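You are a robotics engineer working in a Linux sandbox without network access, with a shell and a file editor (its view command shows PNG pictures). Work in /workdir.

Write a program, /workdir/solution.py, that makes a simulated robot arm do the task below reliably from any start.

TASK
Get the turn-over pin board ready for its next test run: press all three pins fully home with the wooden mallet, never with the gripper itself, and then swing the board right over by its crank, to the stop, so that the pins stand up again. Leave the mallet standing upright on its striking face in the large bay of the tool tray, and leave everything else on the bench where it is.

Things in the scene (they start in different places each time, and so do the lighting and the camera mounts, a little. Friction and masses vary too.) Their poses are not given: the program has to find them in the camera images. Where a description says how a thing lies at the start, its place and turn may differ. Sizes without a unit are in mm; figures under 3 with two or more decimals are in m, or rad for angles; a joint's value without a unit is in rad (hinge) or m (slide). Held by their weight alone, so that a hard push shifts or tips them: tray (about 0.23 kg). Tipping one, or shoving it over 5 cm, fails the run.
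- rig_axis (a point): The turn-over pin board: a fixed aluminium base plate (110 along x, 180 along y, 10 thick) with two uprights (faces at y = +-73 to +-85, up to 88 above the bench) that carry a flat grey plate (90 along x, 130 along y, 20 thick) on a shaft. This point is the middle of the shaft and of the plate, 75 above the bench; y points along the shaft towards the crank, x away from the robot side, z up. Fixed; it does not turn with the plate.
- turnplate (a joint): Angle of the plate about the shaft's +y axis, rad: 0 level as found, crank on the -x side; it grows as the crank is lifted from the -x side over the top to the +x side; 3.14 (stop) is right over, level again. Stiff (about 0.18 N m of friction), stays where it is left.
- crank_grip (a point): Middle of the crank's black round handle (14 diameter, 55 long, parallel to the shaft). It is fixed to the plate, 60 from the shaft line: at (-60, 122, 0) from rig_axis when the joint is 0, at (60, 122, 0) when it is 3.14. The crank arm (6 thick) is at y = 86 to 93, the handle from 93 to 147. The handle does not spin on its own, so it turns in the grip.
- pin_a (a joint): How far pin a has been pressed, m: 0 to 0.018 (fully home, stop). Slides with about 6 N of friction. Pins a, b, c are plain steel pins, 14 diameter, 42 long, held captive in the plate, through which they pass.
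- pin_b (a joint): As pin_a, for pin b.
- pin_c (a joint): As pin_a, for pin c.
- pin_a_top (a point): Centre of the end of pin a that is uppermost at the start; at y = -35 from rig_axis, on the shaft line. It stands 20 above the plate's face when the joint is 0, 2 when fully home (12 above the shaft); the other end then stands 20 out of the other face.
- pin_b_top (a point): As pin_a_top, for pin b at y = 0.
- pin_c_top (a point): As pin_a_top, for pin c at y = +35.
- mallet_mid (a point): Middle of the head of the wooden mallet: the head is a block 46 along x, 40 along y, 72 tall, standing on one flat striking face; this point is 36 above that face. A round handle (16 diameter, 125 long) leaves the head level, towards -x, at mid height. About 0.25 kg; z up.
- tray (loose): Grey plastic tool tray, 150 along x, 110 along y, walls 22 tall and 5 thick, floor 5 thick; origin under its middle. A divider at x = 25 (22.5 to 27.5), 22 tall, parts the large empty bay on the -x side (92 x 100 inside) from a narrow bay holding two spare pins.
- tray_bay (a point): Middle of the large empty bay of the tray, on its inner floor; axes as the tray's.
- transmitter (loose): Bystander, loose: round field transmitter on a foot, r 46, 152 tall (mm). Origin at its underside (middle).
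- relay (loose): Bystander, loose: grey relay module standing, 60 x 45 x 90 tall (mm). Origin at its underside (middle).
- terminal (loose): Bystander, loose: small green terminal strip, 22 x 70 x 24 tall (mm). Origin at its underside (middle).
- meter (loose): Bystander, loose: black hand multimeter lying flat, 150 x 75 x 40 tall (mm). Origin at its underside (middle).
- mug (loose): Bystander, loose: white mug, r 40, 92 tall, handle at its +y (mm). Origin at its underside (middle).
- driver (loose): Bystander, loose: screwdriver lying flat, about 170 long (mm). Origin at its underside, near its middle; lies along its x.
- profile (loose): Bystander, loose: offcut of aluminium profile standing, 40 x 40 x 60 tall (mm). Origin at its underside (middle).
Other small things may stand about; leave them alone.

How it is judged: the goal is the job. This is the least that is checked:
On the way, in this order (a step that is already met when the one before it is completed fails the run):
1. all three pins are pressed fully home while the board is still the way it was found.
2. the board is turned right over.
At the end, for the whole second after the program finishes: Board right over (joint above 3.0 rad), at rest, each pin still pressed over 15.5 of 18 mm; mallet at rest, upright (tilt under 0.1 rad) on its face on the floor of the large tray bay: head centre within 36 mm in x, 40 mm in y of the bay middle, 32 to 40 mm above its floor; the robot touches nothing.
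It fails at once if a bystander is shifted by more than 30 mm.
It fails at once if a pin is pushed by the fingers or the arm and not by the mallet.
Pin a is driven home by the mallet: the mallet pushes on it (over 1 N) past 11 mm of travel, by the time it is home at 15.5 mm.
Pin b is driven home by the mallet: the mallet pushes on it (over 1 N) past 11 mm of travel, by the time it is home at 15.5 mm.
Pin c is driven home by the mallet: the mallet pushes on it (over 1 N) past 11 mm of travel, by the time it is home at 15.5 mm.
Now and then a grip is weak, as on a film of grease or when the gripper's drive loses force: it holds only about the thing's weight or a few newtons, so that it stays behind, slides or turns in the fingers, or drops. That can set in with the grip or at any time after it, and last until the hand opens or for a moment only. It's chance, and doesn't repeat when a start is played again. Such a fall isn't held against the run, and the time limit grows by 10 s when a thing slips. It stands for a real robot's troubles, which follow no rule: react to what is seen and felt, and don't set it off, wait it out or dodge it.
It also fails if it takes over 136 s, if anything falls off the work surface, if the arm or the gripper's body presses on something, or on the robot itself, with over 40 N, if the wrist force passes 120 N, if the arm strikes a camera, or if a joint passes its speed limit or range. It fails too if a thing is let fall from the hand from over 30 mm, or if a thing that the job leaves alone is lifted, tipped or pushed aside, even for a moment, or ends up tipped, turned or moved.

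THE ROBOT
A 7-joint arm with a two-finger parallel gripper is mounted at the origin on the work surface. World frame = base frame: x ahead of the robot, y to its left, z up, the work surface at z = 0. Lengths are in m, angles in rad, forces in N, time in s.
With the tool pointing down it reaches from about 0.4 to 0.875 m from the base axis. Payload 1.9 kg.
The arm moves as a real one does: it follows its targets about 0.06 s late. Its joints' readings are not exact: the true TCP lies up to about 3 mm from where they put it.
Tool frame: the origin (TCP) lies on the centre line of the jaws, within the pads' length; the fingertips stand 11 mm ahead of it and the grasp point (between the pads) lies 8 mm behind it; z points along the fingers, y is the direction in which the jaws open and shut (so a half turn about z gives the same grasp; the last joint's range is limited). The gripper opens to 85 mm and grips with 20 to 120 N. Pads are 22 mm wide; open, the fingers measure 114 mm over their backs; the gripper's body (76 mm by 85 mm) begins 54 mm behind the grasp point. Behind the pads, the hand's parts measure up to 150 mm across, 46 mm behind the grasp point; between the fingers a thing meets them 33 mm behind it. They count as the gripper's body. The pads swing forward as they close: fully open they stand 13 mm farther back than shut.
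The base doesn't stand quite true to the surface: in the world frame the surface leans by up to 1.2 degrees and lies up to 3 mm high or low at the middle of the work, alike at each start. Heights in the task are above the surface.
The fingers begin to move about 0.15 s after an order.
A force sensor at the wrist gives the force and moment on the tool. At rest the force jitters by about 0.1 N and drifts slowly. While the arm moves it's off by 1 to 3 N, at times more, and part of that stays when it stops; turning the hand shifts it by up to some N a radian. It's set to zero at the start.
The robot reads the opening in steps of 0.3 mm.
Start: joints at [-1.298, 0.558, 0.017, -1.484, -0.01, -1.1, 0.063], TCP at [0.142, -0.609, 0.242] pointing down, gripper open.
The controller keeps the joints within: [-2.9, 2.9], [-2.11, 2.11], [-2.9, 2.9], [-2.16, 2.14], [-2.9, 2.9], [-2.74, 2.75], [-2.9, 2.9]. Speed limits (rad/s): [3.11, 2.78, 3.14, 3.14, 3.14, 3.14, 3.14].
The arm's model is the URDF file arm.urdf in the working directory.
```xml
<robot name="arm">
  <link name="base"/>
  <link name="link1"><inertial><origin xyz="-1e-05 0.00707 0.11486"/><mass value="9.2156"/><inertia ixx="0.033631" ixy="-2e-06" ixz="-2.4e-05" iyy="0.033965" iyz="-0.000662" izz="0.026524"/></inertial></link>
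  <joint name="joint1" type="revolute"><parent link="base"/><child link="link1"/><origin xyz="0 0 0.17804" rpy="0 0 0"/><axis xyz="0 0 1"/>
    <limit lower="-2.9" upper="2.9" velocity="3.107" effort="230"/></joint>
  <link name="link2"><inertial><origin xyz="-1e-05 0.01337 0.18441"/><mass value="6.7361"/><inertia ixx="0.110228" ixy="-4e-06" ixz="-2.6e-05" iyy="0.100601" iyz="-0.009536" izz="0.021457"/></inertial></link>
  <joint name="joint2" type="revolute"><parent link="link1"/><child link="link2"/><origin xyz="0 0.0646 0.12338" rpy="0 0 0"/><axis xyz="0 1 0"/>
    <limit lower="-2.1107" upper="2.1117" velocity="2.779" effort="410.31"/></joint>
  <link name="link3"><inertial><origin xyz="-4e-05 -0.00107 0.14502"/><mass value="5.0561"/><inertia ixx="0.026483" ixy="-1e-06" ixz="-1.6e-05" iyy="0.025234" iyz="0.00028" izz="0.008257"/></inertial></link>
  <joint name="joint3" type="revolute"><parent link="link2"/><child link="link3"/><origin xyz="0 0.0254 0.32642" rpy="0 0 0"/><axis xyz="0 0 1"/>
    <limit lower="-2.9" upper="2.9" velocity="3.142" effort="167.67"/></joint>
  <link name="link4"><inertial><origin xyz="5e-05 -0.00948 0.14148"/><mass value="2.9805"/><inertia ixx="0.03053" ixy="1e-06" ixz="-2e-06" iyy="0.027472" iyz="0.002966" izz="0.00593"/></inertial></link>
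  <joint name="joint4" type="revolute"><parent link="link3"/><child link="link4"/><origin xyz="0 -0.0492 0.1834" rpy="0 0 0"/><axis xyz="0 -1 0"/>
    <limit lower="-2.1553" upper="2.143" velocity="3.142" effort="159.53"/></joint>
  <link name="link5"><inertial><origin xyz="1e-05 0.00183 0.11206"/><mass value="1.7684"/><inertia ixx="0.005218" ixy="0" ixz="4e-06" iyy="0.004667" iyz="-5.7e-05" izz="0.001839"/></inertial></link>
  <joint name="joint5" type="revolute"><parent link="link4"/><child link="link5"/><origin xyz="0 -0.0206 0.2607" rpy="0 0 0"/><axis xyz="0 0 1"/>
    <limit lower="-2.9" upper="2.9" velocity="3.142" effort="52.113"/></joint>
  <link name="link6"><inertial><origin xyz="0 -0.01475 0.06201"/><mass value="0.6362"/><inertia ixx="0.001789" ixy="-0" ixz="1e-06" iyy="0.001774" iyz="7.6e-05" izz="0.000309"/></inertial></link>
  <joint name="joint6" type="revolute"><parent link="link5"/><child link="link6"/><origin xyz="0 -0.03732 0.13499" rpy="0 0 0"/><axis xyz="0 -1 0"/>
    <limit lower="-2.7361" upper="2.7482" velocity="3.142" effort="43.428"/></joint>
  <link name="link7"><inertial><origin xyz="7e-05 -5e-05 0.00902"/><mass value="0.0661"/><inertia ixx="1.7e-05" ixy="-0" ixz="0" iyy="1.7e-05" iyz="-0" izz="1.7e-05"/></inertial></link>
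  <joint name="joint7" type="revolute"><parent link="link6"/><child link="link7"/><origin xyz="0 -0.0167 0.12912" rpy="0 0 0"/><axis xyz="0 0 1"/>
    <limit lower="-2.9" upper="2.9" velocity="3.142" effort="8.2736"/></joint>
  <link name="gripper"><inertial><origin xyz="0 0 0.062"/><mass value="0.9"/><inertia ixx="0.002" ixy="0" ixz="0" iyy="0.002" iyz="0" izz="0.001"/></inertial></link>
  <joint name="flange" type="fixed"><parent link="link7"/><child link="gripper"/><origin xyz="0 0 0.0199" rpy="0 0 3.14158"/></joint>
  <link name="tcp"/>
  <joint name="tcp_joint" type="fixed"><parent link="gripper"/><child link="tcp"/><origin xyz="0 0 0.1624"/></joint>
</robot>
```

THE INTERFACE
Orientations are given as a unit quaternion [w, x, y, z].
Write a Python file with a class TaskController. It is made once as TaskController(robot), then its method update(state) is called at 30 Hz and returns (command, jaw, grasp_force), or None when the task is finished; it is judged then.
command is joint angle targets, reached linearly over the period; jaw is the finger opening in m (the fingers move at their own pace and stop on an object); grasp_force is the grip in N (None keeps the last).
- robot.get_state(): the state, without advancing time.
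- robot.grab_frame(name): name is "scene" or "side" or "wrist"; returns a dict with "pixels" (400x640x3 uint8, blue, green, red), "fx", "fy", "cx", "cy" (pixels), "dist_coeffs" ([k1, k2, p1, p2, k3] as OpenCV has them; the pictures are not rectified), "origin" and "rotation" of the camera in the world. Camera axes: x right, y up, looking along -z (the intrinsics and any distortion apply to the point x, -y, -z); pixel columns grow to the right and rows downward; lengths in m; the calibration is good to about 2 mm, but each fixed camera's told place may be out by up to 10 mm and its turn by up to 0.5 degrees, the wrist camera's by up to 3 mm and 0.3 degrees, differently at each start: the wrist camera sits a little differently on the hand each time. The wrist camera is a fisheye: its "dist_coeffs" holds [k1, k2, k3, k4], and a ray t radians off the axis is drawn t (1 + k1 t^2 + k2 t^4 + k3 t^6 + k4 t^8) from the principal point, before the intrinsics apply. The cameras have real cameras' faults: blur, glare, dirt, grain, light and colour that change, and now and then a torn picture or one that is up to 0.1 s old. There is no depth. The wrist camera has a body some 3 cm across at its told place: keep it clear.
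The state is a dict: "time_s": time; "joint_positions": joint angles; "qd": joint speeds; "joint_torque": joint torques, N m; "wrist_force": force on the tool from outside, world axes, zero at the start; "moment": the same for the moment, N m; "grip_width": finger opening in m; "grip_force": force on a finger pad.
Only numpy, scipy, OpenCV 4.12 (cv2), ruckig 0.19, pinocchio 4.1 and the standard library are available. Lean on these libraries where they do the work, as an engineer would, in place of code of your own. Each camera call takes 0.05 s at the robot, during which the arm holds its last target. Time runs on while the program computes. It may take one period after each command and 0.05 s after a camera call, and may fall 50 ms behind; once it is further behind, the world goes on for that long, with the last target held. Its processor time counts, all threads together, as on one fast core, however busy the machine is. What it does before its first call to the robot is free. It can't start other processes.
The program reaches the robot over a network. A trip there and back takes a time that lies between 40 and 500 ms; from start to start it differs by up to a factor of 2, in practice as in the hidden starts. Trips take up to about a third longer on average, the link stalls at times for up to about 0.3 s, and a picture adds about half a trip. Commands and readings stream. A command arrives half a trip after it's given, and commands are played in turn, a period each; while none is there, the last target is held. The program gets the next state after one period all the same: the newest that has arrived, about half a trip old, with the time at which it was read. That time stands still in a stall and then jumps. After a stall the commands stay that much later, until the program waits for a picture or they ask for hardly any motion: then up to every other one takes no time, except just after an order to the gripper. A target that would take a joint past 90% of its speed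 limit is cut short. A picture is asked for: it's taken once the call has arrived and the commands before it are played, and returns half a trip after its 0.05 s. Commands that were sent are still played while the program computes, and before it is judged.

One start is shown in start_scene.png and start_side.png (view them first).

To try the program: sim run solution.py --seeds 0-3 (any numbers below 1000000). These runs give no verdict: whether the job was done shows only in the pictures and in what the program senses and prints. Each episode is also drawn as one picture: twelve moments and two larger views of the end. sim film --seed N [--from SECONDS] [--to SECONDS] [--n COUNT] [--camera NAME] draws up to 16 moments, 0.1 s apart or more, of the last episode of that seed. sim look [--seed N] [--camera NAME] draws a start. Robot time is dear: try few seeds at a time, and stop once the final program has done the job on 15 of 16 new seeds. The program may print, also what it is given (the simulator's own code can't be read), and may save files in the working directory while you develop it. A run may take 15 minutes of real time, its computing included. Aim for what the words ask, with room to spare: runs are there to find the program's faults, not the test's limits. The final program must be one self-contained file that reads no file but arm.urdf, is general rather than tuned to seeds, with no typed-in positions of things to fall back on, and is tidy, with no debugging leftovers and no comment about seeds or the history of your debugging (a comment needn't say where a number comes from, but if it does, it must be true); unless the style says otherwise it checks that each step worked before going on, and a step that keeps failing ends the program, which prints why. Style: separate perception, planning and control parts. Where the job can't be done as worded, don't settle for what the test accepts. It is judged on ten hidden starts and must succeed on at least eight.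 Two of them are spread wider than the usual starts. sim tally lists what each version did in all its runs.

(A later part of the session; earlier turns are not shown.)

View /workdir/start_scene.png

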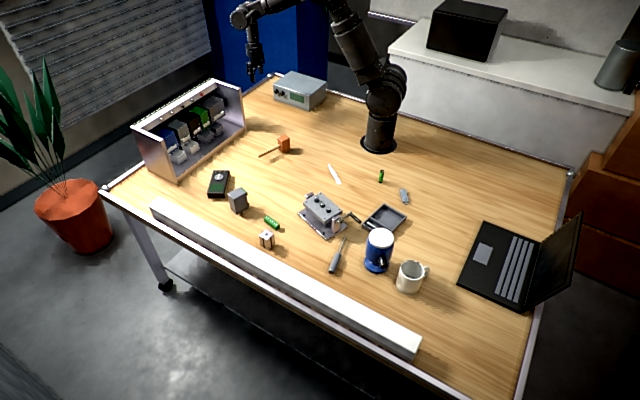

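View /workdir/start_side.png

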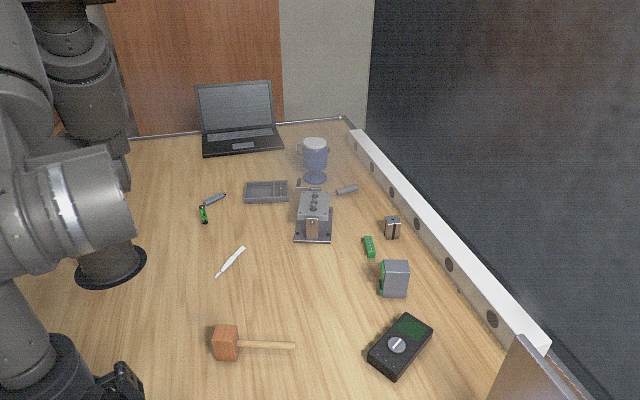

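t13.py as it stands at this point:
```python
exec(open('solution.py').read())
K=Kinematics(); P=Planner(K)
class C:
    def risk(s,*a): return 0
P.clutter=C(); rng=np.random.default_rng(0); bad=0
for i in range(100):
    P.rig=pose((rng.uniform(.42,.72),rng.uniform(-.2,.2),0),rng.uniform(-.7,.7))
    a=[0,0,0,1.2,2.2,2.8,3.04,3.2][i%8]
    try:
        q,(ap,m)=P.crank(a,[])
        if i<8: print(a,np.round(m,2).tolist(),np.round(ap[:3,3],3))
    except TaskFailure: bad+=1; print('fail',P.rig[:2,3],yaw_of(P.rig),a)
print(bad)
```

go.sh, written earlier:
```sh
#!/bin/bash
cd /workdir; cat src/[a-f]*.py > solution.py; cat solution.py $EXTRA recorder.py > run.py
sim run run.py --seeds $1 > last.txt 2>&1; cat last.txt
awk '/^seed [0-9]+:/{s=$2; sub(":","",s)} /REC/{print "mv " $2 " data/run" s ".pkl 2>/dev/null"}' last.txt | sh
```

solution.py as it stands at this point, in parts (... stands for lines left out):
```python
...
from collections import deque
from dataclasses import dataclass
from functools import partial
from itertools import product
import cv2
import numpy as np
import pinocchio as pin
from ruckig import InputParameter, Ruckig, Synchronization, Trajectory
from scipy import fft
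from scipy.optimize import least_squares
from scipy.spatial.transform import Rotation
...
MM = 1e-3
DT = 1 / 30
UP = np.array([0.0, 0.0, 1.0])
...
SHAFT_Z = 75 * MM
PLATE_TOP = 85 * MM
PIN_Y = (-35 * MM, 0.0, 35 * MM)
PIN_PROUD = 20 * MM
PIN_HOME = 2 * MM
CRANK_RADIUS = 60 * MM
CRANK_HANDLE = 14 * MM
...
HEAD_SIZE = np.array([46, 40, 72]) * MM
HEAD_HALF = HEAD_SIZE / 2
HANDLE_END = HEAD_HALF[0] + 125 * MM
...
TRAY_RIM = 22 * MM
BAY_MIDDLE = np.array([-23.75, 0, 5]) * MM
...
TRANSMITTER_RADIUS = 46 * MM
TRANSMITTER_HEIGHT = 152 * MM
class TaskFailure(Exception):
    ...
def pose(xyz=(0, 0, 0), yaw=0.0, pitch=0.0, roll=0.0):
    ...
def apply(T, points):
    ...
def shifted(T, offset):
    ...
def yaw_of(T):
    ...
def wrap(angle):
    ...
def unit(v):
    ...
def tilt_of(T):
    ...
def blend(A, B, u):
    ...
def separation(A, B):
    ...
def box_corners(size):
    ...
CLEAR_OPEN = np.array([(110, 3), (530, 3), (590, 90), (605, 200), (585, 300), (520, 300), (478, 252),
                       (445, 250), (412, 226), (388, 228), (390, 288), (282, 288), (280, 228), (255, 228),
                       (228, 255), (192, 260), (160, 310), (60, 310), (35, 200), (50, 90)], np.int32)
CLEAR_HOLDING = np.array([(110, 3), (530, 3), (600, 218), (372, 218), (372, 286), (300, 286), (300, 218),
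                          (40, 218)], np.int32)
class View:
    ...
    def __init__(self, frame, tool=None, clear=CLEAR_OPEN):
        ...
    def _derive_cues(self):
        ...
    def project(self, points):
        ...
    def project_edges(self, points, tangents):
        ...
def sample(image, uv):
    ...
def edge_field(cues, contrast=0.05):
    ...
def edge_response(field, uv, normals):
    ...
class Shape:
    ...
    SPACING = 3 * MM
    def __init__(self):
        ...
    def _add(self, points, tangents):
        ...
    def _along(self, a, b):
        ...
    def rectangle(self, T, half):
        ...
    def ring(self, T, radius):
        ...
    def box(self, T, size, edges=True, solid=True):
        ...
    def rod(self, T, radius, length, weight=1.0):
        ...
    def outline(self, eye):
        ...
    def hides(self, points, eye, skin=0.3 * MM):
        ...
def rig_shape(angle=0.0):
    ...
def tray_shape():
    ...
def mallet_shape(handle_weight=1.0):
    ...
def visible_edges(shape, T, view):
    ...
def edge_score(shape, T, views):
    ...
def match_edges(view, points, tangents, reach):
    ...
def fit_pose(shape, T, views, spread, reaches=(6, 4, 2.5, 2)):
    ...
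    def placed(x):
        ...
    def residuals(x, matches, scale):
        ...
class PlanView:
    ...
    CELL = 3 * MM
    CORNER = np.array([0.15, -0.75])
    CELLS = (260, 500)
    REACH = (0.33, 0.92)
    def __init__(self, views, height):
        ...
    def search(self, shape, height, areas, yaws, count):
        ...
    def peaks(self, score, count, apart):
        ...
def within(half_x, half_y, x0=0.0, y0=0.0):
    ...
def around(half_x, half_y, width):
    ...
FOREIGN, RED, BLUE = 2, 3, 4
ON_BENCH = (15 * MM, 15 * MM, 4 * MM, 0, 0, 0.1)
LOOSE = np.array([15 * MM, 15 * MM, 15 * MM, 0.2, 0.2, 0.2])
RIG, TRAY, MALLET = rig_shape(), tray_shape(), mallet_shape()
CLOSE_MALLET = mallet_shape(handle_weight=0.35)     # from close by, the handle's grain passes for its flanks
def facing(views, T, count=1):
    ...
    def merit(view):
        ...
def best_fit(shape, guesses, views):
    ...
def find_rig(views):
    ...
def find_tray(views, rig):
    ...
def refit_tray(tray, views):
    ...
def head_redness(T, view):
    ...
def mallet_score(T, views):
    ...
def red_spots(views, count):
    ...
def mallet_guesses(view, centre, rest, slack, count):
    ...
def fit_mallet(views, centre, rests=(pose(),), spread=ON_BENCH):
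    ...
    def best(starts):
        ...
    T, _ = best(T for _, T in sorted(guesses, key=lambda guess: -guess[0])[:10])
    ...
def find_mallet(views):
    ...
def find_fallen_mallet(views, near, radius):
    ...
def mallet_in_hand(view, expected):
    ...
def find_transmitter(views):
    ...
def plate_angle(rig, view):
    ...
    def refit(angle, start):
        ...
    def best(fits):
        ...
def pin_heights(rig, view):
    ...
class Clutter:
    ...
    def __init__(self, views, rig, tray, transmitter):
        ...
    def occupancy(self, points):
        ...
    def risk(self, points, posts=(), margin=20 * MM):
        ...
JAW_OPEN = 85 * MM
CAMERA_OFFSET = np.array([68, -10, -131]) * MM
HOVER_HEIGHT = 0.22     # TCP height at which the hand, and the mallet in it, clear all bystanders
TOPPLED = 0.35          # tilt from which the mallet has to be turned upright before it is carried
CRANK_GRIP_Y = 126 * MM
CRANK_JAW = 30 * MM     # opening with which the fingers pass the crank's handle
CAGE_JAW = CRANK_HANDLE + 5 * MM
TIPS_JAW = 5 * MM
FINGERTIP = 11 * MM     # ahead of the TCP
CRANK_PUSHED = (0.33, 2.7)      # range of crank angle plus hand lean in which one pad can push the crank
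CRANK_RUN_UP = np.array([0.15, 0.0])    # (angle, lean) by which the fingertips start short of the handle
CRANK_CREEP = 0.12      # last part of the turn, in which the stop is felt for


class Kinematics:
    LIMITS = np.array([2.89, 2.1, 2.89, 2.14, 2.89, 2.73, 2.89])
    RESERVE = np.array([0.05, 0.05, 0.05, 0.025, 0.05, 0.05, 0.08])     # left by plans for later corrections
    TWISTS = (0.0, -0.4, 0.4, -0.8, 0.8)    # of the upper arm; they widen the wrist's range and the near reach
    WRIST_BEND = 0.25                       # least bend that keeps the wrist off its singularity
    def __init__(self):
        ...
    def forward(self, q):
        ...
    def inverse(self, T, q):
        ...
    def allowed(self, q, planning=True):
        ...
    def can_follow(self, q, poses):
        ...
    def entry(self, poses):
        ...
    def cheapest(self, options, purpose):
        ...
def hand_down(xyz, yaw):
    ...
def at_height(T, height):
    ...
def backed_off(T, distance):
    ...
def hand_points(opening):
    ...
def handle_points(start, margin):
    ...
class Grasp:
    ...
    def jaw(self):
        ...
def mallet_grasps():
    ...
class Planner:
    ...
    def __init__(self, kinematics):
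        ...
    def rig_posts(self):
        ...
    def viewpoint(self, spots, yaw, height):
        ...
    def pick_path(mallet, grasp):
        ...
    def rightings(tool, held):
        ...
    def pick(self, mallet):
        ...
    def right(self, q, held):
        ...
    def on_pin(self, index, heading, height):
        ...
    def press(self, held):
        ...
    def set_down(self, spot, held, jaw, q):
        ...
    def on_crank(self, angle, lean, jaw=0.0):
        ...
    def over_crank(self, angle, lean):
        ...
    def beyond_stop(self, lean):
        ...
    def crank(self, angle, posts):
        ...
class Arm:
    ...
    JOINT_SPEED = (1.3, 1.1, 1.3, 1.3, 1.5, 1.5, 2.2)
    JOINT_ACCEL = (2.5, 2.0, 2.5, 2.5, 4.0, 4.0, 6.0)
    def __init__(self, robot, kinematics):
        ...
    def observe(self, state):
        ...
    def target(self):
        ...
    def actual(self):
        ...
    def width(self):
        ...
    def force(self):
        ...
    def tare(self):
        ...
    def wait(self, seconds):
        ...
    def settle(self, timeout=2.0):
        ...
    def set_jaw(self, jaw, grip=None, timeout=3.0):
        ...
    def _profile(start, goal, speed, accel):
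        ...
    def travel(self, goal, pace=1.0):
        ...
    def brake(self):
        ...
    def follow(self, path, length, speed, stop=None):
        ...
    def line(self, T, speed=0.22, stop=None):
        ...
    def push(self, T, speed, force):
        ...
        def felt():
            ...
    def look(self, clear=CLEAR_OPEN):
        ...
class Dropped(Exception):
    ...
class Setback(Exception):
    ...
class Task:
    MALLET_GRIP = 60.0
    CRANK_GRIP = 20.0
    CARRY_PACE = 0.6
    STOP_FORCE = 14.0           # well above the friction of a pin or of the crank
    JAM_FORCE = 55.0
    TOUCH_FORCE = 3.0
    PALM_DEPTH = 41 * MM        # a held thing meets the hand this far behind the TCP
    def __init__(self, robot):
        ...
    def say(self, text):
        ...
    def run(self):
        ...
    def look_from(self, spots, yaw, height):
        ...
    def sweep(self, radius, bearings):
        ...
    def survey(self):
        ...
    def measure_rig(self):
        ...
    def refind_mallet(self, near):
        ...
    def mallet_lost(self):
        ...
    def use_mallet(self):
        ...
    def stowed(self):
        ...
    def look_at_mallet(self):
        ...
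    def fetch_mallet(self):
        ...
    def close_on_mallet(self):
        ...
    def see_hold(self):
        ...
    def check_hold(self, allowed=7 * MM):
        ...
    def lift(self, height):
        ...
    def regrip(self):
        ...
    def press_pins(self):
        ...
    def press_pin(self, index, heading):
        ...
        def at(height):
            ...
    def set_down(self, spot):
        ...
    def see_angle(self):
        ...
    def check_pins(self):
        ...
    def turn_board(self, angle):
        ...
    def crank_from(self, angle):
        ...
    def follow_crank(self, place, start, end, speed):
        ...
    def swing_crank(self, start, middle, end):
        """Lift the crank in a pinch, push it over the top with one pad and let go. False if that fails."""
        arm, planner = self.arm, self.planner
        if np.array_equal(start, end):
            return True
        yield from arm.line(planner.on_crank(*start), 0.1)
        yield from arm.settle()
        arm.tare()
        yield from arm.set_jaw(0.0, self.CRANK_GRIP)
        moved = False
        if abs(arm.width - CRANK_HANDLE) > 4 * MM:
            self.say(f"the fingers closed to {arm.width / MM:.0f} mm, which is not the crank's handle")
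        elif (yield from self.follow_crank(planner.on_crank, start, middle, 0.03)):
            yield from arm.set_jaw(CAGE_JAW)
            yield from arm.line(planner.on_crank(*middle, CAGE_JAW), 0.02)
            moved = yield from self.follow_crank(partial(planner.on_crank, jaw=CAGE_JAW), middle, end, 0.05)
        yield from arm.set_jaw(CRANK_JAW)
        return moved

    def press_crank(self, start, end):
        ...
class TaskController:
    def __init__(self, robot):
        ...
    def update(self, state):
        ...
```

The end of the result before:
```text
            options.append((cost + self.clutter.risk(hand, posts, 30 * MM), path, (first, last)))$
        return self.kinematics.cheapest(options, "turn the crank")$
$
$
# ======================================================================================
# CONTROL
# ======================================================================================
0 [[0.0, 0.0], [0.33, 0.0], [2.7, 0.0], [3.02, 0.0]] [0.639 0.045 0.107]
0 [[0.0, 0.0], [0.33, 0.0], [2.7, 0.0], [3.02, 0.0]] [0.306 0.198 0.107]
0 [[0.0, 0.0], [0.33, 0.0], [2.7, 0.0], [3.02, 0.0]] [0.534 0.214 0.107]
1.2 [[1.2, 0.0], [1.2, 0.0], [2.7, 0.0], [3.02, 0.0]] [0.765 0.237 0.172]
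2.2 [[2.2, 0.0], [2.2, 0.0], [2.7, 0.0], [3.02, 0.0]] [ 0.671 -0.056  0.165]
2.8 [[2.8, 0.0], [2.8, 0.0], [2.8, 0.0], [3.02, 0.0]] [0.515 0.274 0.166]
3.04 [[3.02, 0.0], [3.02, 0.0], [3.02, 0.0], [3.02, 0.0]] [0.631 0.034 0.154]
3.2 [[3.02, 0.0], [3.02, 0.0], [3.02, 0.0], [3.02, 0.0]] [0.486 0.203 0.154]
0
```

```bash
cd /workdir && for s in 203 310 15; do ./go.sh $s | grep -E "^seed.*ran|peaks|plate|jam|giving|Error"; done; sim tally | tail -2; python3 - <<'E'
exec(open('an.py').read())
for s in (203,310,15):
    phases(s)
fr,log=load(203); t=log[-1][0]['time_s']; dump(log,t-10,t-2.5,6)
print()
fr,log=load(15); t=log[-1][0]['time_s']; dump(log,t-11,t-2.5,6)
E
```

```text
seed 203: ran (81.37 s, 3.66 s of it while the program computed)
  peaks (forces smoothed over 0.04 s; joint_speed as a share of its limit): {'wrist_N': 26.72, 'joint_speed': 0.68}
    [ 61.3 s] plate at 0.00 rad, pins seen [1. 1. 1.] mm above it
    [ 78.8 s] plate at 3.12 rad, stop felt
seed 310: ran (79.23 s, 3.73 s of it while the program computed)
  peaks (forces smoothed over 0.04 s; joint_speed as a share of its limit): {'wrist_N': 26.47, 'joint_speed': 0.68}
    [ 58.9 s] plate at 0.00 rad, pins seen [1. 1. 1.] mm above it
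    [ 76.9 s] plate at 3.14 rad, stop felt
seed 15: ran (76.18 s, 3.86 s of it while the program computed)
  peaks (forces smoothed over 0.04 s; joint_speed as a share of its limit): {'wrist_N': 30.15, 'joint_speed': 0.68}
    [ 55.5 s] plate at -0.03 rad, pins seen [1. 1. 1.] mm above it
    [ 73.9 s] plate at 3.12 rad, stop felt
version 21, run.py: 3 runs, on seeds 15,203,310; peak wrist force 30 N, highest fall 0 mm, largest shift of a thing to be left alone 0 mm
The program as it stands hasn't run.
203 mallet peak 26 crank [0, 5, 5, 12, 21, 24, 0, 0, 5, 9, 13, 14, 7, 6, 5, 5, 4, 4, 3, 0, 7, 7, 7, 3, 3, 3, 12, 12, 20, 26, 3, 2, 3, 1, 2]
310 mallet peak 46 crank [0, 5, 6, 9, 9, 0, 1, 1, 18, 17, 8, 7, 5, 8, 4, 3, 1, 0, 0, 0, 3, 3, 3, 4, 6, 4, 4, 2, 4, 3, 11, 20, 24, 1, 0, 1, 1, 1]
15 mallet peak 40 crank [0, 7, 17, 12, 11, 0, 0, 2, 26, 29, 8, 5, 5, 4, 4, 3, 1, 0, 0, 5, 4, 3, 5, 4, 4, 6, 0, 4, 5, 3, 4, 18, 24, 1, 0, 1, 1, 1]
68.83 [648.9 -45.6 115.7] [631.1 -40.8  90.1] [-8.7 -6.3 -0.6] [-1.08  1.41  0.1 ] w 19.0 f 4
69.03 [657.1 -47.2 122.9] [636.2 -41.6 100.1] [-11.3  -4.3   3.1] [-0.69  1.93  0.09] w 19.0 f 5
69.22 [666.1 -49.  127.6] [642.9 -42.8 109.3] [-13.9  -3.6   6.7] [-0.59  2.32  0.08] w 19.0 f 6
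69.42 [675.7 -50.8 129.9] [652.6 -44.6 119. ] [-7.2 -4.6  1.4] [-0.84  1.14  0.08] w 19.0 f 3
69.62 [685.5 -52.7 130.6] [663.9 -45.9 128.2] [-2.5  1.7 -1.8] [ 0.33  0.4  -0.  ] w 19.0 f 1
69.83 [695.2 -54.6 129.6] [672.9 -48.2 130.7] [-5.5  3.2  5.2] [ 0.47  0.88 -0.  ] w 19.0 f 3
70.03 [704.7 -56.5 127. ] [682.9 -50.6 131.9] [-4.4  1.8  4.7] [ 0.35  0.68 -0.  ] w 19.0 f 2
70.22 [713.6 -58.2 122.8] [692.5 -53.3 130.4] [-3.4  1.9  3.2] [ 0.33  0.54 -0.  ] w 19.0 f 2
70.42 [721.7 -59.8 117.2] [702.  -55.7 128. ] [-3.2  1.4  3.1] [0.22 0.49 0.01] w 19.0 f 2
70.62 [728.8 -61.2 110.3] [711.  -57.6 124.3] [-3.2  0.7  3.7] [0.11 0.45 0.02] w 19.0 f 1
70.83 [734.6 -62.3 102.3] [719.4 -59.3 119. ] [-2.8 -0.1  3.1] [0.05 0.44 0.02] w 19.0 f 1
71.03 [737.9 -62.9  96.3] [726.8 -60.6 112.5] [-2.8  0.5  2.3] [0.03 0.42 0.03] w 19.0 f 1
71.22 [737.9 -62.9  96.2] [732.9 -61.8 104.8] [-2.6  0.5  3. ] [0.06 0.41 0.02] w 19.0 f 1
71.42 [737.9 -62.9  96.2] [736.3 -62.6  96.5] [-2.4  0.5  2.3] [0.07 0.36 0.02] w 19.0 f 1
71.62 [737.9 -62.9  96.2] [736.6 -62.8  94.8] [-0.8 -0.6 -0. ] [-0.06  0.02  0.02] w 19.5 f 0
71.83 [737.9 -62.9  96.2] [737.7 -62.8  94.8] [-0.1 -0.2  0.3] [-0.03 -0.02  0.02] w 30.1 f 0
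72.03 [735.7 -62.5 102.3] [737.7 -62.8  94.8] [0.  0.  0.4] [-0.03 -0.03  0.02] w 30.1 f 0
72.22 [730.2 -61.4 117.3] [737.7 -62.8  94.9] [-0.1 -0.   0.3] [-0.03 -0.02  0.02] w 30.1 f 0
72.42 [727.  -60.8 126. ] [738.4 -62.8  97.1] [ 0.   0.2 -0.8] [-0.04 -0.02  0.02] w 30.1 f 0
72.62 [727.  -60.8 126.1] [736.9 -62.8 115.3] [-0.3 -0.1 -0.3] [-0.03 -0.    0.01] w 30.1 f 0
72.83 [727.  -60.8 126.1] [729.3 -62.5 127.9] [-0.1 -0.4  0.4] [-0.04  0.    0.01] w 30.1 f 0
73.03 [727.  -60.8 126.1] [728.  -62.4 128.5] [ 0.  -0.1  0.5] [-0.04 -0.02  0.02] w 30.1 f 0
73.22 [727.  -60.8 126.1] [727.6 -62.4 128.3] [-0.1  0.   0.5] [-0.03 -0.02  0.02] w 6.0 f 0
73.42 [727.  -60.8 126.1] [727.5 -61.7 127.7] [-0.1 -0.2  0.5] [-0.02 -0.02  0.02] w 4.9 f 0
73.62 [728.6 -61.1 123.9] [727.5 -61.4 127.1] [ 4.2 -3.2  5.2] [-0.86 -0.94 -0.  ] w 4.9 f 3
73.83 [731.6 -61.7 119.6] [727.5 -61.4 127.1] [ 4.3 -3.2  5. ] [-0.85 -0.93 -0.  ] w 4.9 f 3
74.03 [734.2 -62.2 115. ] [727.5 -61.4 126.6] [10.3 -3.3  9.6] [-0.88 -2.15  0.  ] w 5.1 f 5
74.22 [736.4 -62.6 110.3] [725.7 -61.2 118.8] [2.1 0.9 2.8] [-0.08 -0.41  0.02] w 5.1 f 2
74.42 [738.2 -63.  105.5] [729.  -61.3 114.1] [-3.8  0.8  0.4] [-0.01  0.6   0.01] w 4.9 f 1
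74.62 [739.6 -63.3 100.6] [733.5 -61.4 111.1] [-2.1  0.8  1.3] [-0.05  0.4   0.01] w 4.9 f 1
74.83 [739.9 -63.3  99.5] [736.9 -61.6 106.7] [-2.9  0.7  1.2] [-0.08  0.41  0.02] w 4.9 f 1
75.03 [739.9 -63.3  98.9] [739.1 -61.7 102. ] [-2.5  0.8  1.4] [-0.09  0.43  0.02] w 4.9 f 1
75.22 [739.9 -63.3  98.3] [739.9 -61.7  99.6] [-7.1  0.9  9.9] [-0.07  1.26  0.02] w 4.9 f 5
75.42 [740.  -63.3  97.7] [739.9 -61.7  99.6] [-7.   1.   9.4] [-0.04  1.26  0.01] w 4.9 f 5
75.62 [740.  -63.3  97.1] [739.9 -61.7  99.6] [-7.1  0.9  9.6] [-0.05  1.26  0.01] w 4.9 f 5
75.83 [740.1 -63.4  96.7] [740.  -61.8  99.4] [-7.5  1.1 15.4] [-0.02  1.38  0.01] w 4.9 f 8
76.03 [740.1 -63.4 107.1] [740.  -61.8  99.3] [-7.8  1.4 19.2] [0.04 1.37 0.02] w 4.9 f 10
76.22 [740.1 -63.4 129.9] [740.1 -61.8  99.1] [-8.9  1.5 23.6] [0.07 1.58 0.01] w 4.9 f 12

62.92 [508.7 232.7 126.1] [494.8 230.6 114.3] [-22.8 -10.4  15.3] [-1.97  3.83 -0.17] w 19.0 f 11
63.12 [518.  233.8 130.1] [505.5 232.6 123.2] [-7.2 -2.6  4.6] [-0.59  1.33 -0.07] w 19.0 f 3
63.33 [527.7 235.  132.5] [514.5 233.3 128.2] [-5.3  2.9  1.7] [0.4  1.   0.08] w 19.0 f 2
63.52 [537.7 236.3 133.3] [524.2 233.6 131.7] [-3.8 -2.1  2. ] [-0.4   0.82 -0.09] w 19.0 f 2
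63.73 [547.7 237.6 132.5] [533.4 235.9 133.7] [-3.6 -2.1  1.4] [-0.38  0.77 -0.07] w 19.0 f 2
63.92 [557.3 238.8 130. ] [542.  238.3 135.4] [-3.4 -4.  -3.6] [-0.76  0.93 -0.18] w 19.0 f 2
64.12 [566.4 239.9 125.9] [551.2 241.6 135.2] [-3.6 -2.   0.9] [-0.48  0.78 -0.12] w 19.0 f 2
64.33 [574.1 240.9 120.9] [561.  241.7 130.4] [-4.1  1.1  1.4] [0.12 0.81 0.08] w 19.0 f 1
64.53 [574.7 241.  120.4] [570.9 241.9 125. ] [-3.9  0.2  0.2] [-0.05  0.98  0.04] w 19.0 f 2
64.72 [574.7 241.  120.4] [575.3 241.2 120.7] [-2.5  0.6  0.6] [0.07 0.58 0.07] w 19.0 f 1
64.92 [574.7 241.  120.4] [575.3 240.8 120.6] [-0.1  0.1  0.4] [-0.05  0.28  0.  ] w 29.5 f 0
65.12 [574.5 241.  120.6] [575.2 240.4 120.5] [-0.1  0.   0.3] [-0.05  0.28 -0.01] w 30.1 f 0
65.33 [566.3 239.9 128.6] [575.1 240.4 120.4] [-0.1  0.   0.6] [-0.05  0.27 -0.  ] w 30.1 f 0
65.53 [555.1 238.5 139.5] [573.3 238.6 120.3] [-0.3  0.8 -0.7] [-0.02  0.27  0.02] w 30.1 f 0
65.72 [552.  238.1 142.5] [562.7 236.  132.9] [ 0.9 -0.5  0.7] [-0.05  0.28  0.  ] w 30.1 f 0
65.92 [552.  238.1 142.5] [552.3 238.7 143.5] [-0.8  0.7  0.5] [-0.04  0.3   0.  ] w 30.1 f 0
66.12 [552.  238.1 142.5] [551.7 239.  144. ] [-0.1  0.1  0.1] [-0.05  0.29  0.01] w 30.1 f 0
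66.33 [552.  238.1 142.5] [551.7 238.9 143.8] [0.2 0.1 0. ] [-0.05  0.29  0.  ] w 5.4 f 0
66.53 [552.  238.1 142.5] [551.5 238.6 142.5] [-0.2 -0.1 -0.2] [-0.04  0.28  0.  ] w 4.9 f 0
66.72 [554.3 238.4 141.3] [551.4 238.5 142.3] [ 0.  -0.1 -0. ] [-0.04  0.28 -0.01] w 4.9 f 0
66.92 [558.8 239.  138.5] [551.5 238.4 142.1] [-0.2  0.2  0.1] [-0.03  0.31  0.  ] w 4.9 f 0
67.12 [563.  239.5 135.5] [554.2 239.5 139.5] [-0.3 -0.1  0.3] [-0.05  0.29 -0.01] w 4.9 f 0
67.33 [566.9 240.  132.1] [558.4 239.4 136.1] [-1.7  3.2  3.5] [0.51 0.34 0.3 ] w 4.9 f 2
67.53 [570.5 240.4 128.5] [562.7 238.9 132.8] [-2.5  2.3  2.2] [0.37 0.52 0.25] w 4.9 f 1
67.72 [573.7 240.9 124.7] [566.9 239.  129.4] [-3.1  1.1  1.2] [0.03 0.73 0.07] w 4.9 f 1
67.92 [576.7 241.2 120.6] [571.8 240.1 126.5] [-2.7 -1.2  1.9] [-0.26  0.64 -0.1 ] w 4.9 f 1
68.12 [579.2 241.5 116.3] [575.8 241.5 123.2] [-3.2 -3.1  1.1] [-0.55  0.81 -0.25] w 4.9 f 2
68.33 [581.4 241.8 111.9] [579.7 243.2 119.7] [-3.7 -2.2  1.4] [-0.34  0.81 -0.14] w 4.9 f 2
68.53 [583.1 242.  107.4] [583.8 245.2 116.6] [-3.8 -1.9  1.9] [-0.36  0.81 -0.15] w 4.9 f 2
68.72 [584.5 242.2 102.8] [587.3 246.8 113.1] [-3.3 -0.9  2.4] [-0.21  0.69 -0.07] w 4.9 f 2
68.92 [585.  242.3 100.3] [588.7 247.  108.4] [-4.2 -1.2  1.9] [-0.26  0.9  -0.08] w 4.9 f 2
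69.12 [585.  242.3  99.8] [589.8 247.  103.7] [-4.8 -0.3  2.6] [-0.13  0.88  0.01] w 4.9 f 2
69.33 [585.1 242.3  99.2] [587.8 244.8 101.5] [ 0.1 -0.1  0.7] [-0.03  0.34  0.01] w 4.9 f 0
69.53 [585.1 242.3  98.6] [586.  243.3 100.3] [0.1 0.1 0.2] [-0.06  0.38  0.  ] w 4.9 f 0
69.72 [585.2 242.3  98. ] [585.7 242.8  99.3] [-1.9  3.   3.3] [0.44 0.42 0.33] w 4.9 f 2
69.92 [585.2 242.3  97.4] [585.9 242.7  98.7] [-2.8  3.2  2.8] [0.47 0.57 0.35] w 4.9 f 2
70.12 [585.2 242.3  96.8] [585.3 241.7  97.7] [0.3 1.1 3.1] [0.1  0.02 0.07] w 4.9 f 1
70.33 [585.3 242.3  96.2] [585.4 241.7  97. ] [ 0.4 -0.8  3.3] [-0.2   0.   -0.13] w 4.9 f 1
70.53 [585.3 242.3  95.6] [585.3 241.9  96.4] [-0.4 -2.6  3.2] [-0.44  0.13 -0.26] w 4.9 f 1
70.72 [585.4 242.3  95. ] [585.4 242.   96. ] [-6.2 -4.8 10.9] [-0.68  0.25 -0.42] w 4.9 f 6
70.92 [584.1 242.2  96.6] [585.4 242.   95.8] [-7.2 -4.2 18.2] [-0.52 -0.36 -0.37] w 4.9 f 10
71.12 [572.9 240.8 113.1] [585.4 242.   95.7] [-10.1  -3.4  22.1] [-0.34 -0.32 -0.24] w 4.9 f 12
71.33 [563.4 239.6 127.1] [581.  239.1  96.9] [-0.   0.2 -0.4] [-0.06  0.39 -0.01] w 4.9 f 0
```

```bash
cd /workdir && python3 - <<'E'
def sub(f,a,b):
    s=open(f).read(); assert s.count(a)==1,(f,a); open(f,'w').write(s.replace(a,b))
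sub('src/d_plan.py','np.array([0.15, 0.0]) ','np.array([0.25, 0.0]) ')
sub('src/d_plan.py','CRANK_CREEP = 0.12','CRANK_CREEP = 0.18')
sub('src/f_task.py','''        yield from arm.set_jaw(CRANK_JAW)
        return moved''','''        yield from arm.set_jaw(CRANK_JAW)
        yield from arm.line(backed_off(arm.target, 28 * MM), 0.1)
        return moved''')
E
cat src/[a-f]*.py > solution.py; python3 t13.py | tail -1; sim run solution.py --seeds 400-407 > v5.txt 2>&1; sim tally | tail -1; sim run solution.py --seeds 408-415 > v6.txt 2>&1; cat v5.txt v6.txt | sed 's/peaks (forces.*limit)//' | grep -v -e printed -e drawn; sim tally | tail -1
```

```text
0
version 22, solution.py as it stands: 8 runs, on seeds 400-407; peak wrist force 35 N, highest fall 0 mm, largest shift of a thing to be left alone 0 mm
seed 400: ran (26.71 s, 4.72 s of it while the program computed)
  : {'wrist_N': 1.97, 'joint_speed': 0.43}
    [  6.3 s] match: board 0.53, tray 0.64, mallet 0.23
    [ 15.3 s] match: board 0.52, tray 0.72, mallet 0.18
    [ 23.0 s] match: board 0.43, tray 0.72, mallet 0.18
    [ 23.0 s] giving up: the board, the tray and the mallet were not all found
seed 401: ran (76.09 s, 3.55 s of it while the program computed)
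  : {'wrist_N': 30.24, 'joint_speed': 0.68}
    [  6.0 s] match: board 0.71, tray 0.84, mallet 0.94
    [ 30.2 s] pin c: stop felt -2.1 mm from where it was expected
    [ 35.9 s] pin b: stop felt -1.9 mm from where it was expected
    [ 41.5 s] pin a: stop felt -1.5 mm from where it was expected
    [ 52.6 s] the mallet stands in the bay
    [ 54.5 s] plate at -0.03 rad, pins seen [1. 1. 1.] mm above it
    [ 73.9 s] plate at 3.12 rad, stop felt
    [ 73.9 s] done
seed 402: ran (74.28 s, 3.73 s of it while the program computed)
  : {'wrist_N': 25.27, 'joint_speed': 0.68}
    [  6.1 s] match: board 0.62, tray 0.84, mallet 0.91
    [ 28.5 s] pin c: stop felt -1.3 mm from where it was expected
    [ 34.2 s] pin b: stop felt -1.5 mm from where it was expected
    [ 40.0 s] pin a: stop felt -2.2 mm from where it was expected
    [ 52.5 s] the mallet stands in the bay
    [ 54.2 s] plate at -0.03 rad, pins seen [1.5 1.5 2. ] mm above it
    [ 72.1 s] plate at 3.12 rad, stop felt
    [ 72.1 s] done
seed 403: ran (76.65 s, 3.71 s of it while the program computed)
  : {'wrist_N': 33.63, 'joint_speed': 0.68}
    [  6.1 s] match: board 0.69, tray 0.80, mallet 0.92
    [ 28.9 s] pin c: stop felt -2.6 mm from where it was expected
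    [ 34.6 s] pin b: stop felt -2.4 mm from where it was expected
    [ 40.3 s] pin a: stop felt -2.2 mm from where it was expected
    [ 52.7 s] the mallet stands in the bay
    [ 55.1 s] plate at 0.00 rad, pins seen [1.5 1.  1. ] mm above it
    [ 74.4 s] plate at 3.14 rad, stop felt
    [ 74.4 s] done
seed 404: ran (81.98 s, 3.55 s of it while the program computed)
  : {'wrist_N': 35.0, 'joint_speed': 0.68}
    [  6.3 s] match: board 0.53, tray 0.78, mallet 0.77
    [ 32.8 s] pin c: stop felt -1.4 mm from where it was expected
    [ 38.8 s] pin b: stop felt -0.7 mm from where it was expected
    [ 44.6 s] pin a: stop felt -0.2 mm from where it was expected
    [ 57.2 s] the mallet stands in the bay
    [ 59.6 s] plate at 0.00 rad, pins seen [1.  1.  1.5] mm above it
    [ 79.6 s] plate at 3.14 rad, stop felt
    [ 79.6 s] done
seed 405: ran (74.3 s, 3.59 s of it while the program computed)
  : {'wrist_N': 25.73, 'joint_speed': 0.68}
    [  6.0 s] match: board 0.71, tray 0.84, mallet 1.04
    [ 28.6 s] pin c: stop felt -0.1 mm from where it was expected
    [ 34.0 s] pin b: stop felt +0.4 mm from where it was expected
    [ 39.8 s] pin a: stop felt -0.3 mm from where it was expected
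    [ 50.4 s] the mallet stands in the bay
    [ 53.0 s] plate at -0.03 rad, pins seen [1. 1. 1.] mm above it
    [ 72.1 s] plate at 3.09 rad, stop felt
    [ 72.1 s] done
seed 406: ran (75.99 s, 3.69 s of it while the program computed)
  : {'wrist_N': 25.64, 'joint_speed': 0.68}
    [  6.0 s] match: board 0.62, tray 0.77, mallet 0.88
    [ 29.5 s] pin c: stop felt -2.5 mm from where it was expected
    [ 35.1 s] pin b: stop felt -2.5 mm from where it was expected
    [ 40.8 s] pin a: stop felt -2.3 mm from where it was expected
    [ 53.0 s] the mallet stands in the bay
    [ 55.1 s] plate at 0.00 rad, pins seen [1. 1. 1.] mm above it
    [ 73.8 s] plate at 3.14 rad, stop felt
    [ 73.8 s] done
seed 407: ran (79.37 s, 3.58 s of it while the program computed)
  : {'wrist_N': 34.97, 'joint_speed': 0.68}
    [  6.3 s] match: board 0.66, tray 0.79, mallet 0.79
    [ 30.1 s] pin c: stop felt -0.6 mm from where it was expected
    [ 36.0 s] pin b: stop felt -0.5 mm from where it was expected
    [ 42.0 s] pin a: stop felt -0.4 mm from where it was expected
    [ 54.2 s] the mallet stands in the bay
    [ 56.9 s] plate at 0.00 rad, pins seen [1. 1. 1.] mm above it
    [ 76.9 s] plate at 3.14 rad, stop felt
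    [ 76.9 s] done
8 run
seed 408: ran (82.58 s, 3.81 s of it while the program computed)
  : {'wrist_N': 35.33, 'joint_speed': 0.68}
    [  6.3 s] match: board 0.60, tray 0.77, mallet 0.85
    [ 32.9 s] pin c: stop felt -1.2 mm from where it was expected
    [ 38.9 s] pin b: stop felt -1.7 mm from where it was expected
    [ 44.8 s] pin a: stop felt -1.6 mm from where it was expected
    [ 58.0 s] the mallet stands in the bay
    [ 60.2 s] plate at -0.03 rad, pins seen [3.  2.5 2.5] mm above it
    [ 80.2 s] plate at 3.12 rad, stop felt
    [ 80.2 s] done
seed 409: ran (84.5 s, 3.62 s of it while the program computed)
  : {'wrist_N': 29.42, 'joint_speed': 0.68}
    [  6.4 s] match: board 0.56, tray 0.75, mallet 0.76
    [ 33.6 s] pin c: stop felt -1.2 mm from where it was expected
    [ 39.6 s] pin b: stop felt -0.8 mm from where it was expected
    [ 46.1 s] pin a: stop felt -1.9 mm from where it was expected
    [ 59.7 s] the mallet stands in the bay
    [ 62.0 s] plate at -0.03 rad, pins seen [1. 1. 1.] mm above it
    [ 82.0 s] plate at 3.12 rad, stop felt
    [ 82.0 s] done
seed 410: ran (84.98 s, 3.67 s of it while the program computed)
  : {'wrist_N': 29.57, 'joint_speed': 0.68}
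    [  6.4 s] match: board 0.59, tray 0.85, mallet 0.98
    [ 34.1 s] pin c: stop felt -3.2 mm from where it was expected
    [ 40.4 s] pin b: stop felt -3.3 mm from where it was expected
    [ 46.8 s] pin a: stop felt -3.6 mm from where it was expected
    [ 60.1 s] the mallet stands in the bay
    [ 62.8 s] plate at 0.00 rad, pins seen [1.5 1.5 2. ] mm above it
    [ 82.5 s] plate at 3.14 rad, stop felt
    [ 82.5 s] done
seed 411: ran (79.01 s, 3.67 s of it while the program computed)
  : {'wrist_N': 26.46, 'joint_speed': 0.68}
    [  6.2 s] match: board 0.62, tray 0.72, mallet 0.94
    [ 29.0 s] pin c: stop felt -0.4 mm from where it was expected
    [ 34.9 s] pin b: stop felt -0.7 mm from where it was expected
    [ 40.7 s] pin a: stop felt -0.4 mm from where it was expected
    [ 54.5 s] the mallet stands in the bay
    [ 56.7 s] plate at 0.02 rad, pins seen [1. 1. 1.] mm above it
    [ 76.7 s] plate at 3.14 rad, stop felt
    [ 76.7 s] done
seed 412: ran (84.87 s, 3.53 s of it while the program computed)
  : {'wrist_N': 35.9, 'joint_speed': 0.68}
    [  6.4 s] match: board 0.62, tray 0.80, mallet 0.84
    [ 30.8 s] pin c: stop felt -0.0 mm from where it was expected
    [ 36.9 s] pin b: stop felt -0.1 mm from where it was expected
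    [ 43.0 s] pin a: stop felt -0.3 mm from where it was expected
    [ 58.2 s] the mallet stands in the bay
    [ 62.1 s] plate at 0.00 rad, pins seen [1. 1. 1.] mm above it
    [ 82.3 s] plate at 3.14 rad, stop felt
    [ 82.3 s] done
seed 413: ran (77.27 s, 4.42 s of it while the program computed)
  : {'wrist_N': 24.32, 'joint_speed': 0.68}
    [  6.2 s] match: board 0.62, tray 0.78, mallet 0.95
    [ 29.4 s] pin c: stop felt -0.0 mm from where it was expected
    [ 35.2 s] pin b: stop felt +0.0 mm from where it was expected
    [ 41.0 s] pin a: stop felt +0.1 mm from where it was expected
    [ 53.8 s] the mallet stands in the bay
    [ 55.6 s] plate at -0.03 rad, pins seen [2.  1.5 2. ] mm above it
    [ 74.4 s] plate at 3.12 rad, stop felt
    [ 74.4 s] done
seed 414: ran (77.37 s, 3.8 s of it while the program computed)
  : {'wrist_N': 34.05, 'joint_speed': 0.68}
    [  6.1 s] match: board 0.61, tray 0.76, mallet 0.93
    [ 29.0 s] pin c: stop felt -0.1 mm from where it was expected
    [ 35.0 s] pin b: stop felt -0.8 mm from where it was expected
    [ 40.7 s] pin a: stop felt -0.3 mm from where it was expected
    [ 53.0 s] the mallet stands in the bay
    [ 55.3 s] plate at 0.00 rad, pins seen [1. 1. 1.] mm above it
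    [ 75.1 s] plate at 3.14 rad, stop felt
    [ 75.1 s] done
seed 415: ran (78.42 s, 3.48 s of it while the program computed)
  : {'wrist_N': 29.25, 'joint_speed': 0.68}
    [  6.3 s] match: board 0.67, tray 0.90, mallet 0.84
    [ 30.1 s] pin c: stop felt -1.9 mm from where it was expected
    [ 35.9 s] pin b: stop felt -0.6 mm from where it was expected
    [ 41.8 s] pin a: stop felt +0.0 mm from where it was expected
    [ 54.6 s] the mallet stands in the bay
    [ 56.7 s] plate at 0.00 rad, pins seen [1. 1. 1.] mm above it
    [ 76.0 s] plate at 3.14 rad, stop felt
    [ 76.0 s] done
8 run
version 22, solution.py as it stands: 16 runs, on seeds 400-415; peak wrist force 36 N, highest fall 0 mm, largest shift of a thing to be left alone 0 mm
```

View /workdir/pics/film_86_400.png

```bash
cd /workdir && ls pics/film_*_400.png; cat dev.py; ./go.sh 400 | tail -7; ls data | wc -l; ls data | head -80
```

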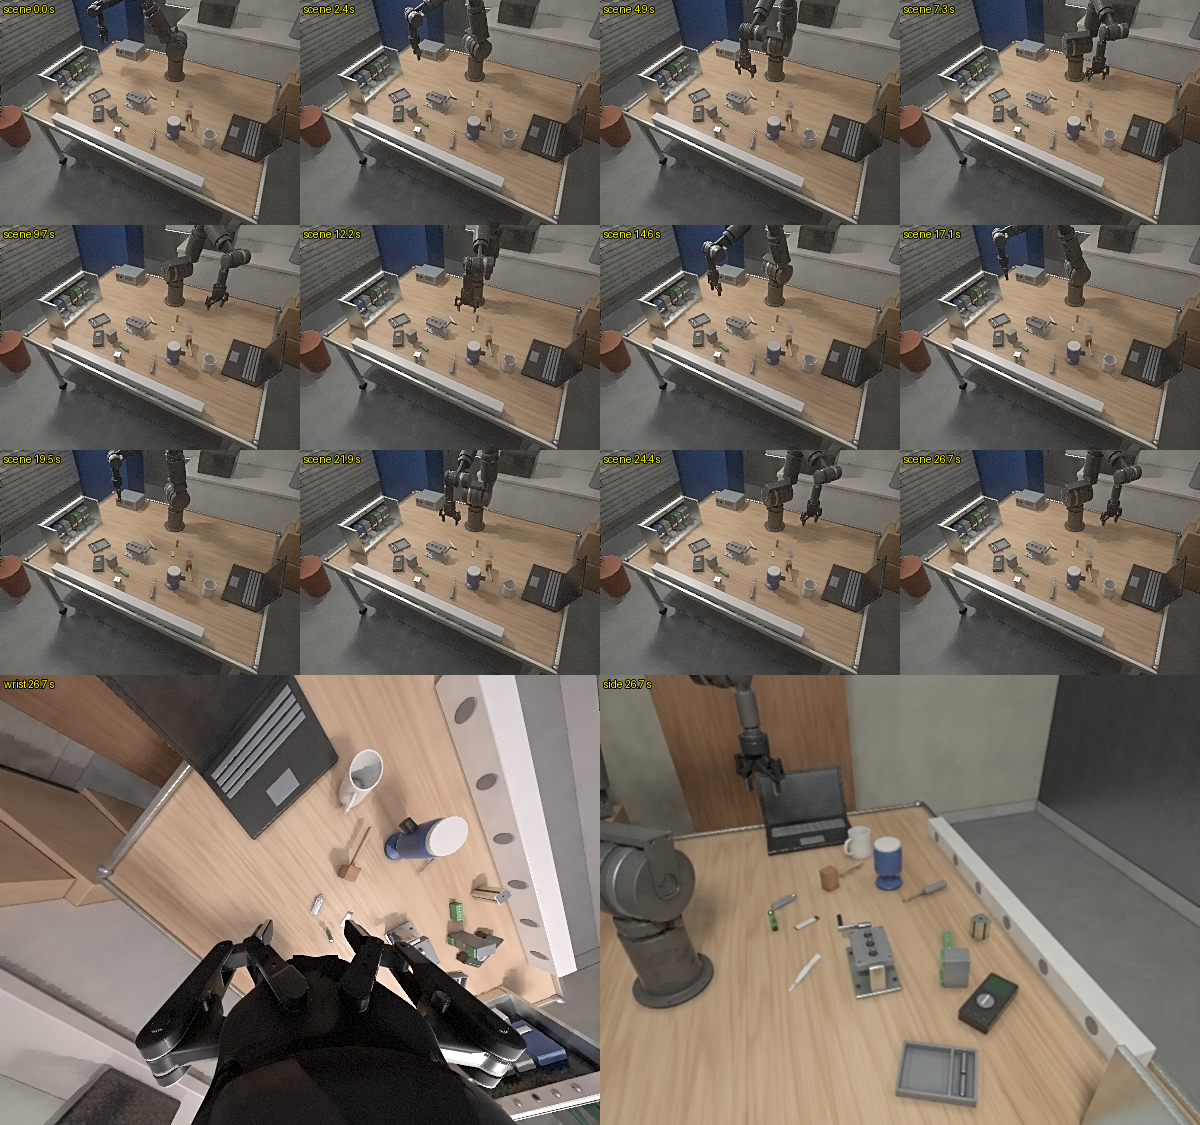

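```text
pics/film_86_400.png
import pickle,time,sys,glob
exec(''.join(open(f).read() for f in sorted(glob.glob('src/[a-d]*.py'))))
np.set_printoptions(precision=4,suppress=True,linewidth=170,legacy='1.25')
def draw(shape,T,v,half=75,size=375,c=None):
    p,_=visible_edges(shape,T,v)
    if c is None: c=v.project(p.mean(0) if len(p) else T[:3,3])
    k=size/(2*half); M=np.array([[k,0,size/2-k*c[0]],[0,k,size/2-k*c[1]]])
    im=cv2.warpAffine(v.pixels,M,(size,size),flags=cv2.INTER_CUBIC); 
    if im.mean()<80: im=(255*(im/255)**.6).astype('u1')
    for u in v.project(p): cv2.circle(im,tuple(np.rint(M@[*u,1]).astype(int).tolist()),1,(255,0,255),-1)
    return im
def sheet(ims,n,name='m.png'):
    while len(ims)%n: ims.append(ims[0]*0)
    cv2.imwrite(name,np.vstack([np.hstack(ims[i:i+n]) for i in range(0,len(ims),n)]))
    REC data/r_219494649.pkl
    [  6.3 s] match: board 0.53, tray 0.64, mallet 0.25
    [ 15.0 s] match: board 0.52, tray 0.72, mallet 0.22
    [ 22.4 s] match: board 0.49, tray 0.72, mallet 0.24
    [ 22.4 s] giving up: the board, the tray and the mallet were not all found
seed 400 drawn, picture: /workdir/pics/film_95_400.png
1 run
46
p0.pkl
res.pkl
run0.pkl
run1.pkl
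run12.pkl
run14.pkl
run15.pkl
run2.pkl
run20.pkl
run203.pkl
run21.pkl
run22.pkl
run23.pkl
run3.pkl
run30.pkl
run31.pkl
run310.pkl
run32.pkl
run33.pkl
run34.pkl
run35.pkl
run36.pkl
run37.pkl
run40.pkl
run400.pkl
run41.pkl
run42.pkl
run43.pkl
run44.pkl
run5.pkl
run50.pkl
run8.pkl
rund20.pkl
rund21.pkl
rund22.pkl
rund23.pkl
s0.pkl
s1.pkl
s12.pkl
s14.pkl
s15.pkl
s16.pkl
s2.pkl
s3.pkl
s5.pkl
s8.pkl
```

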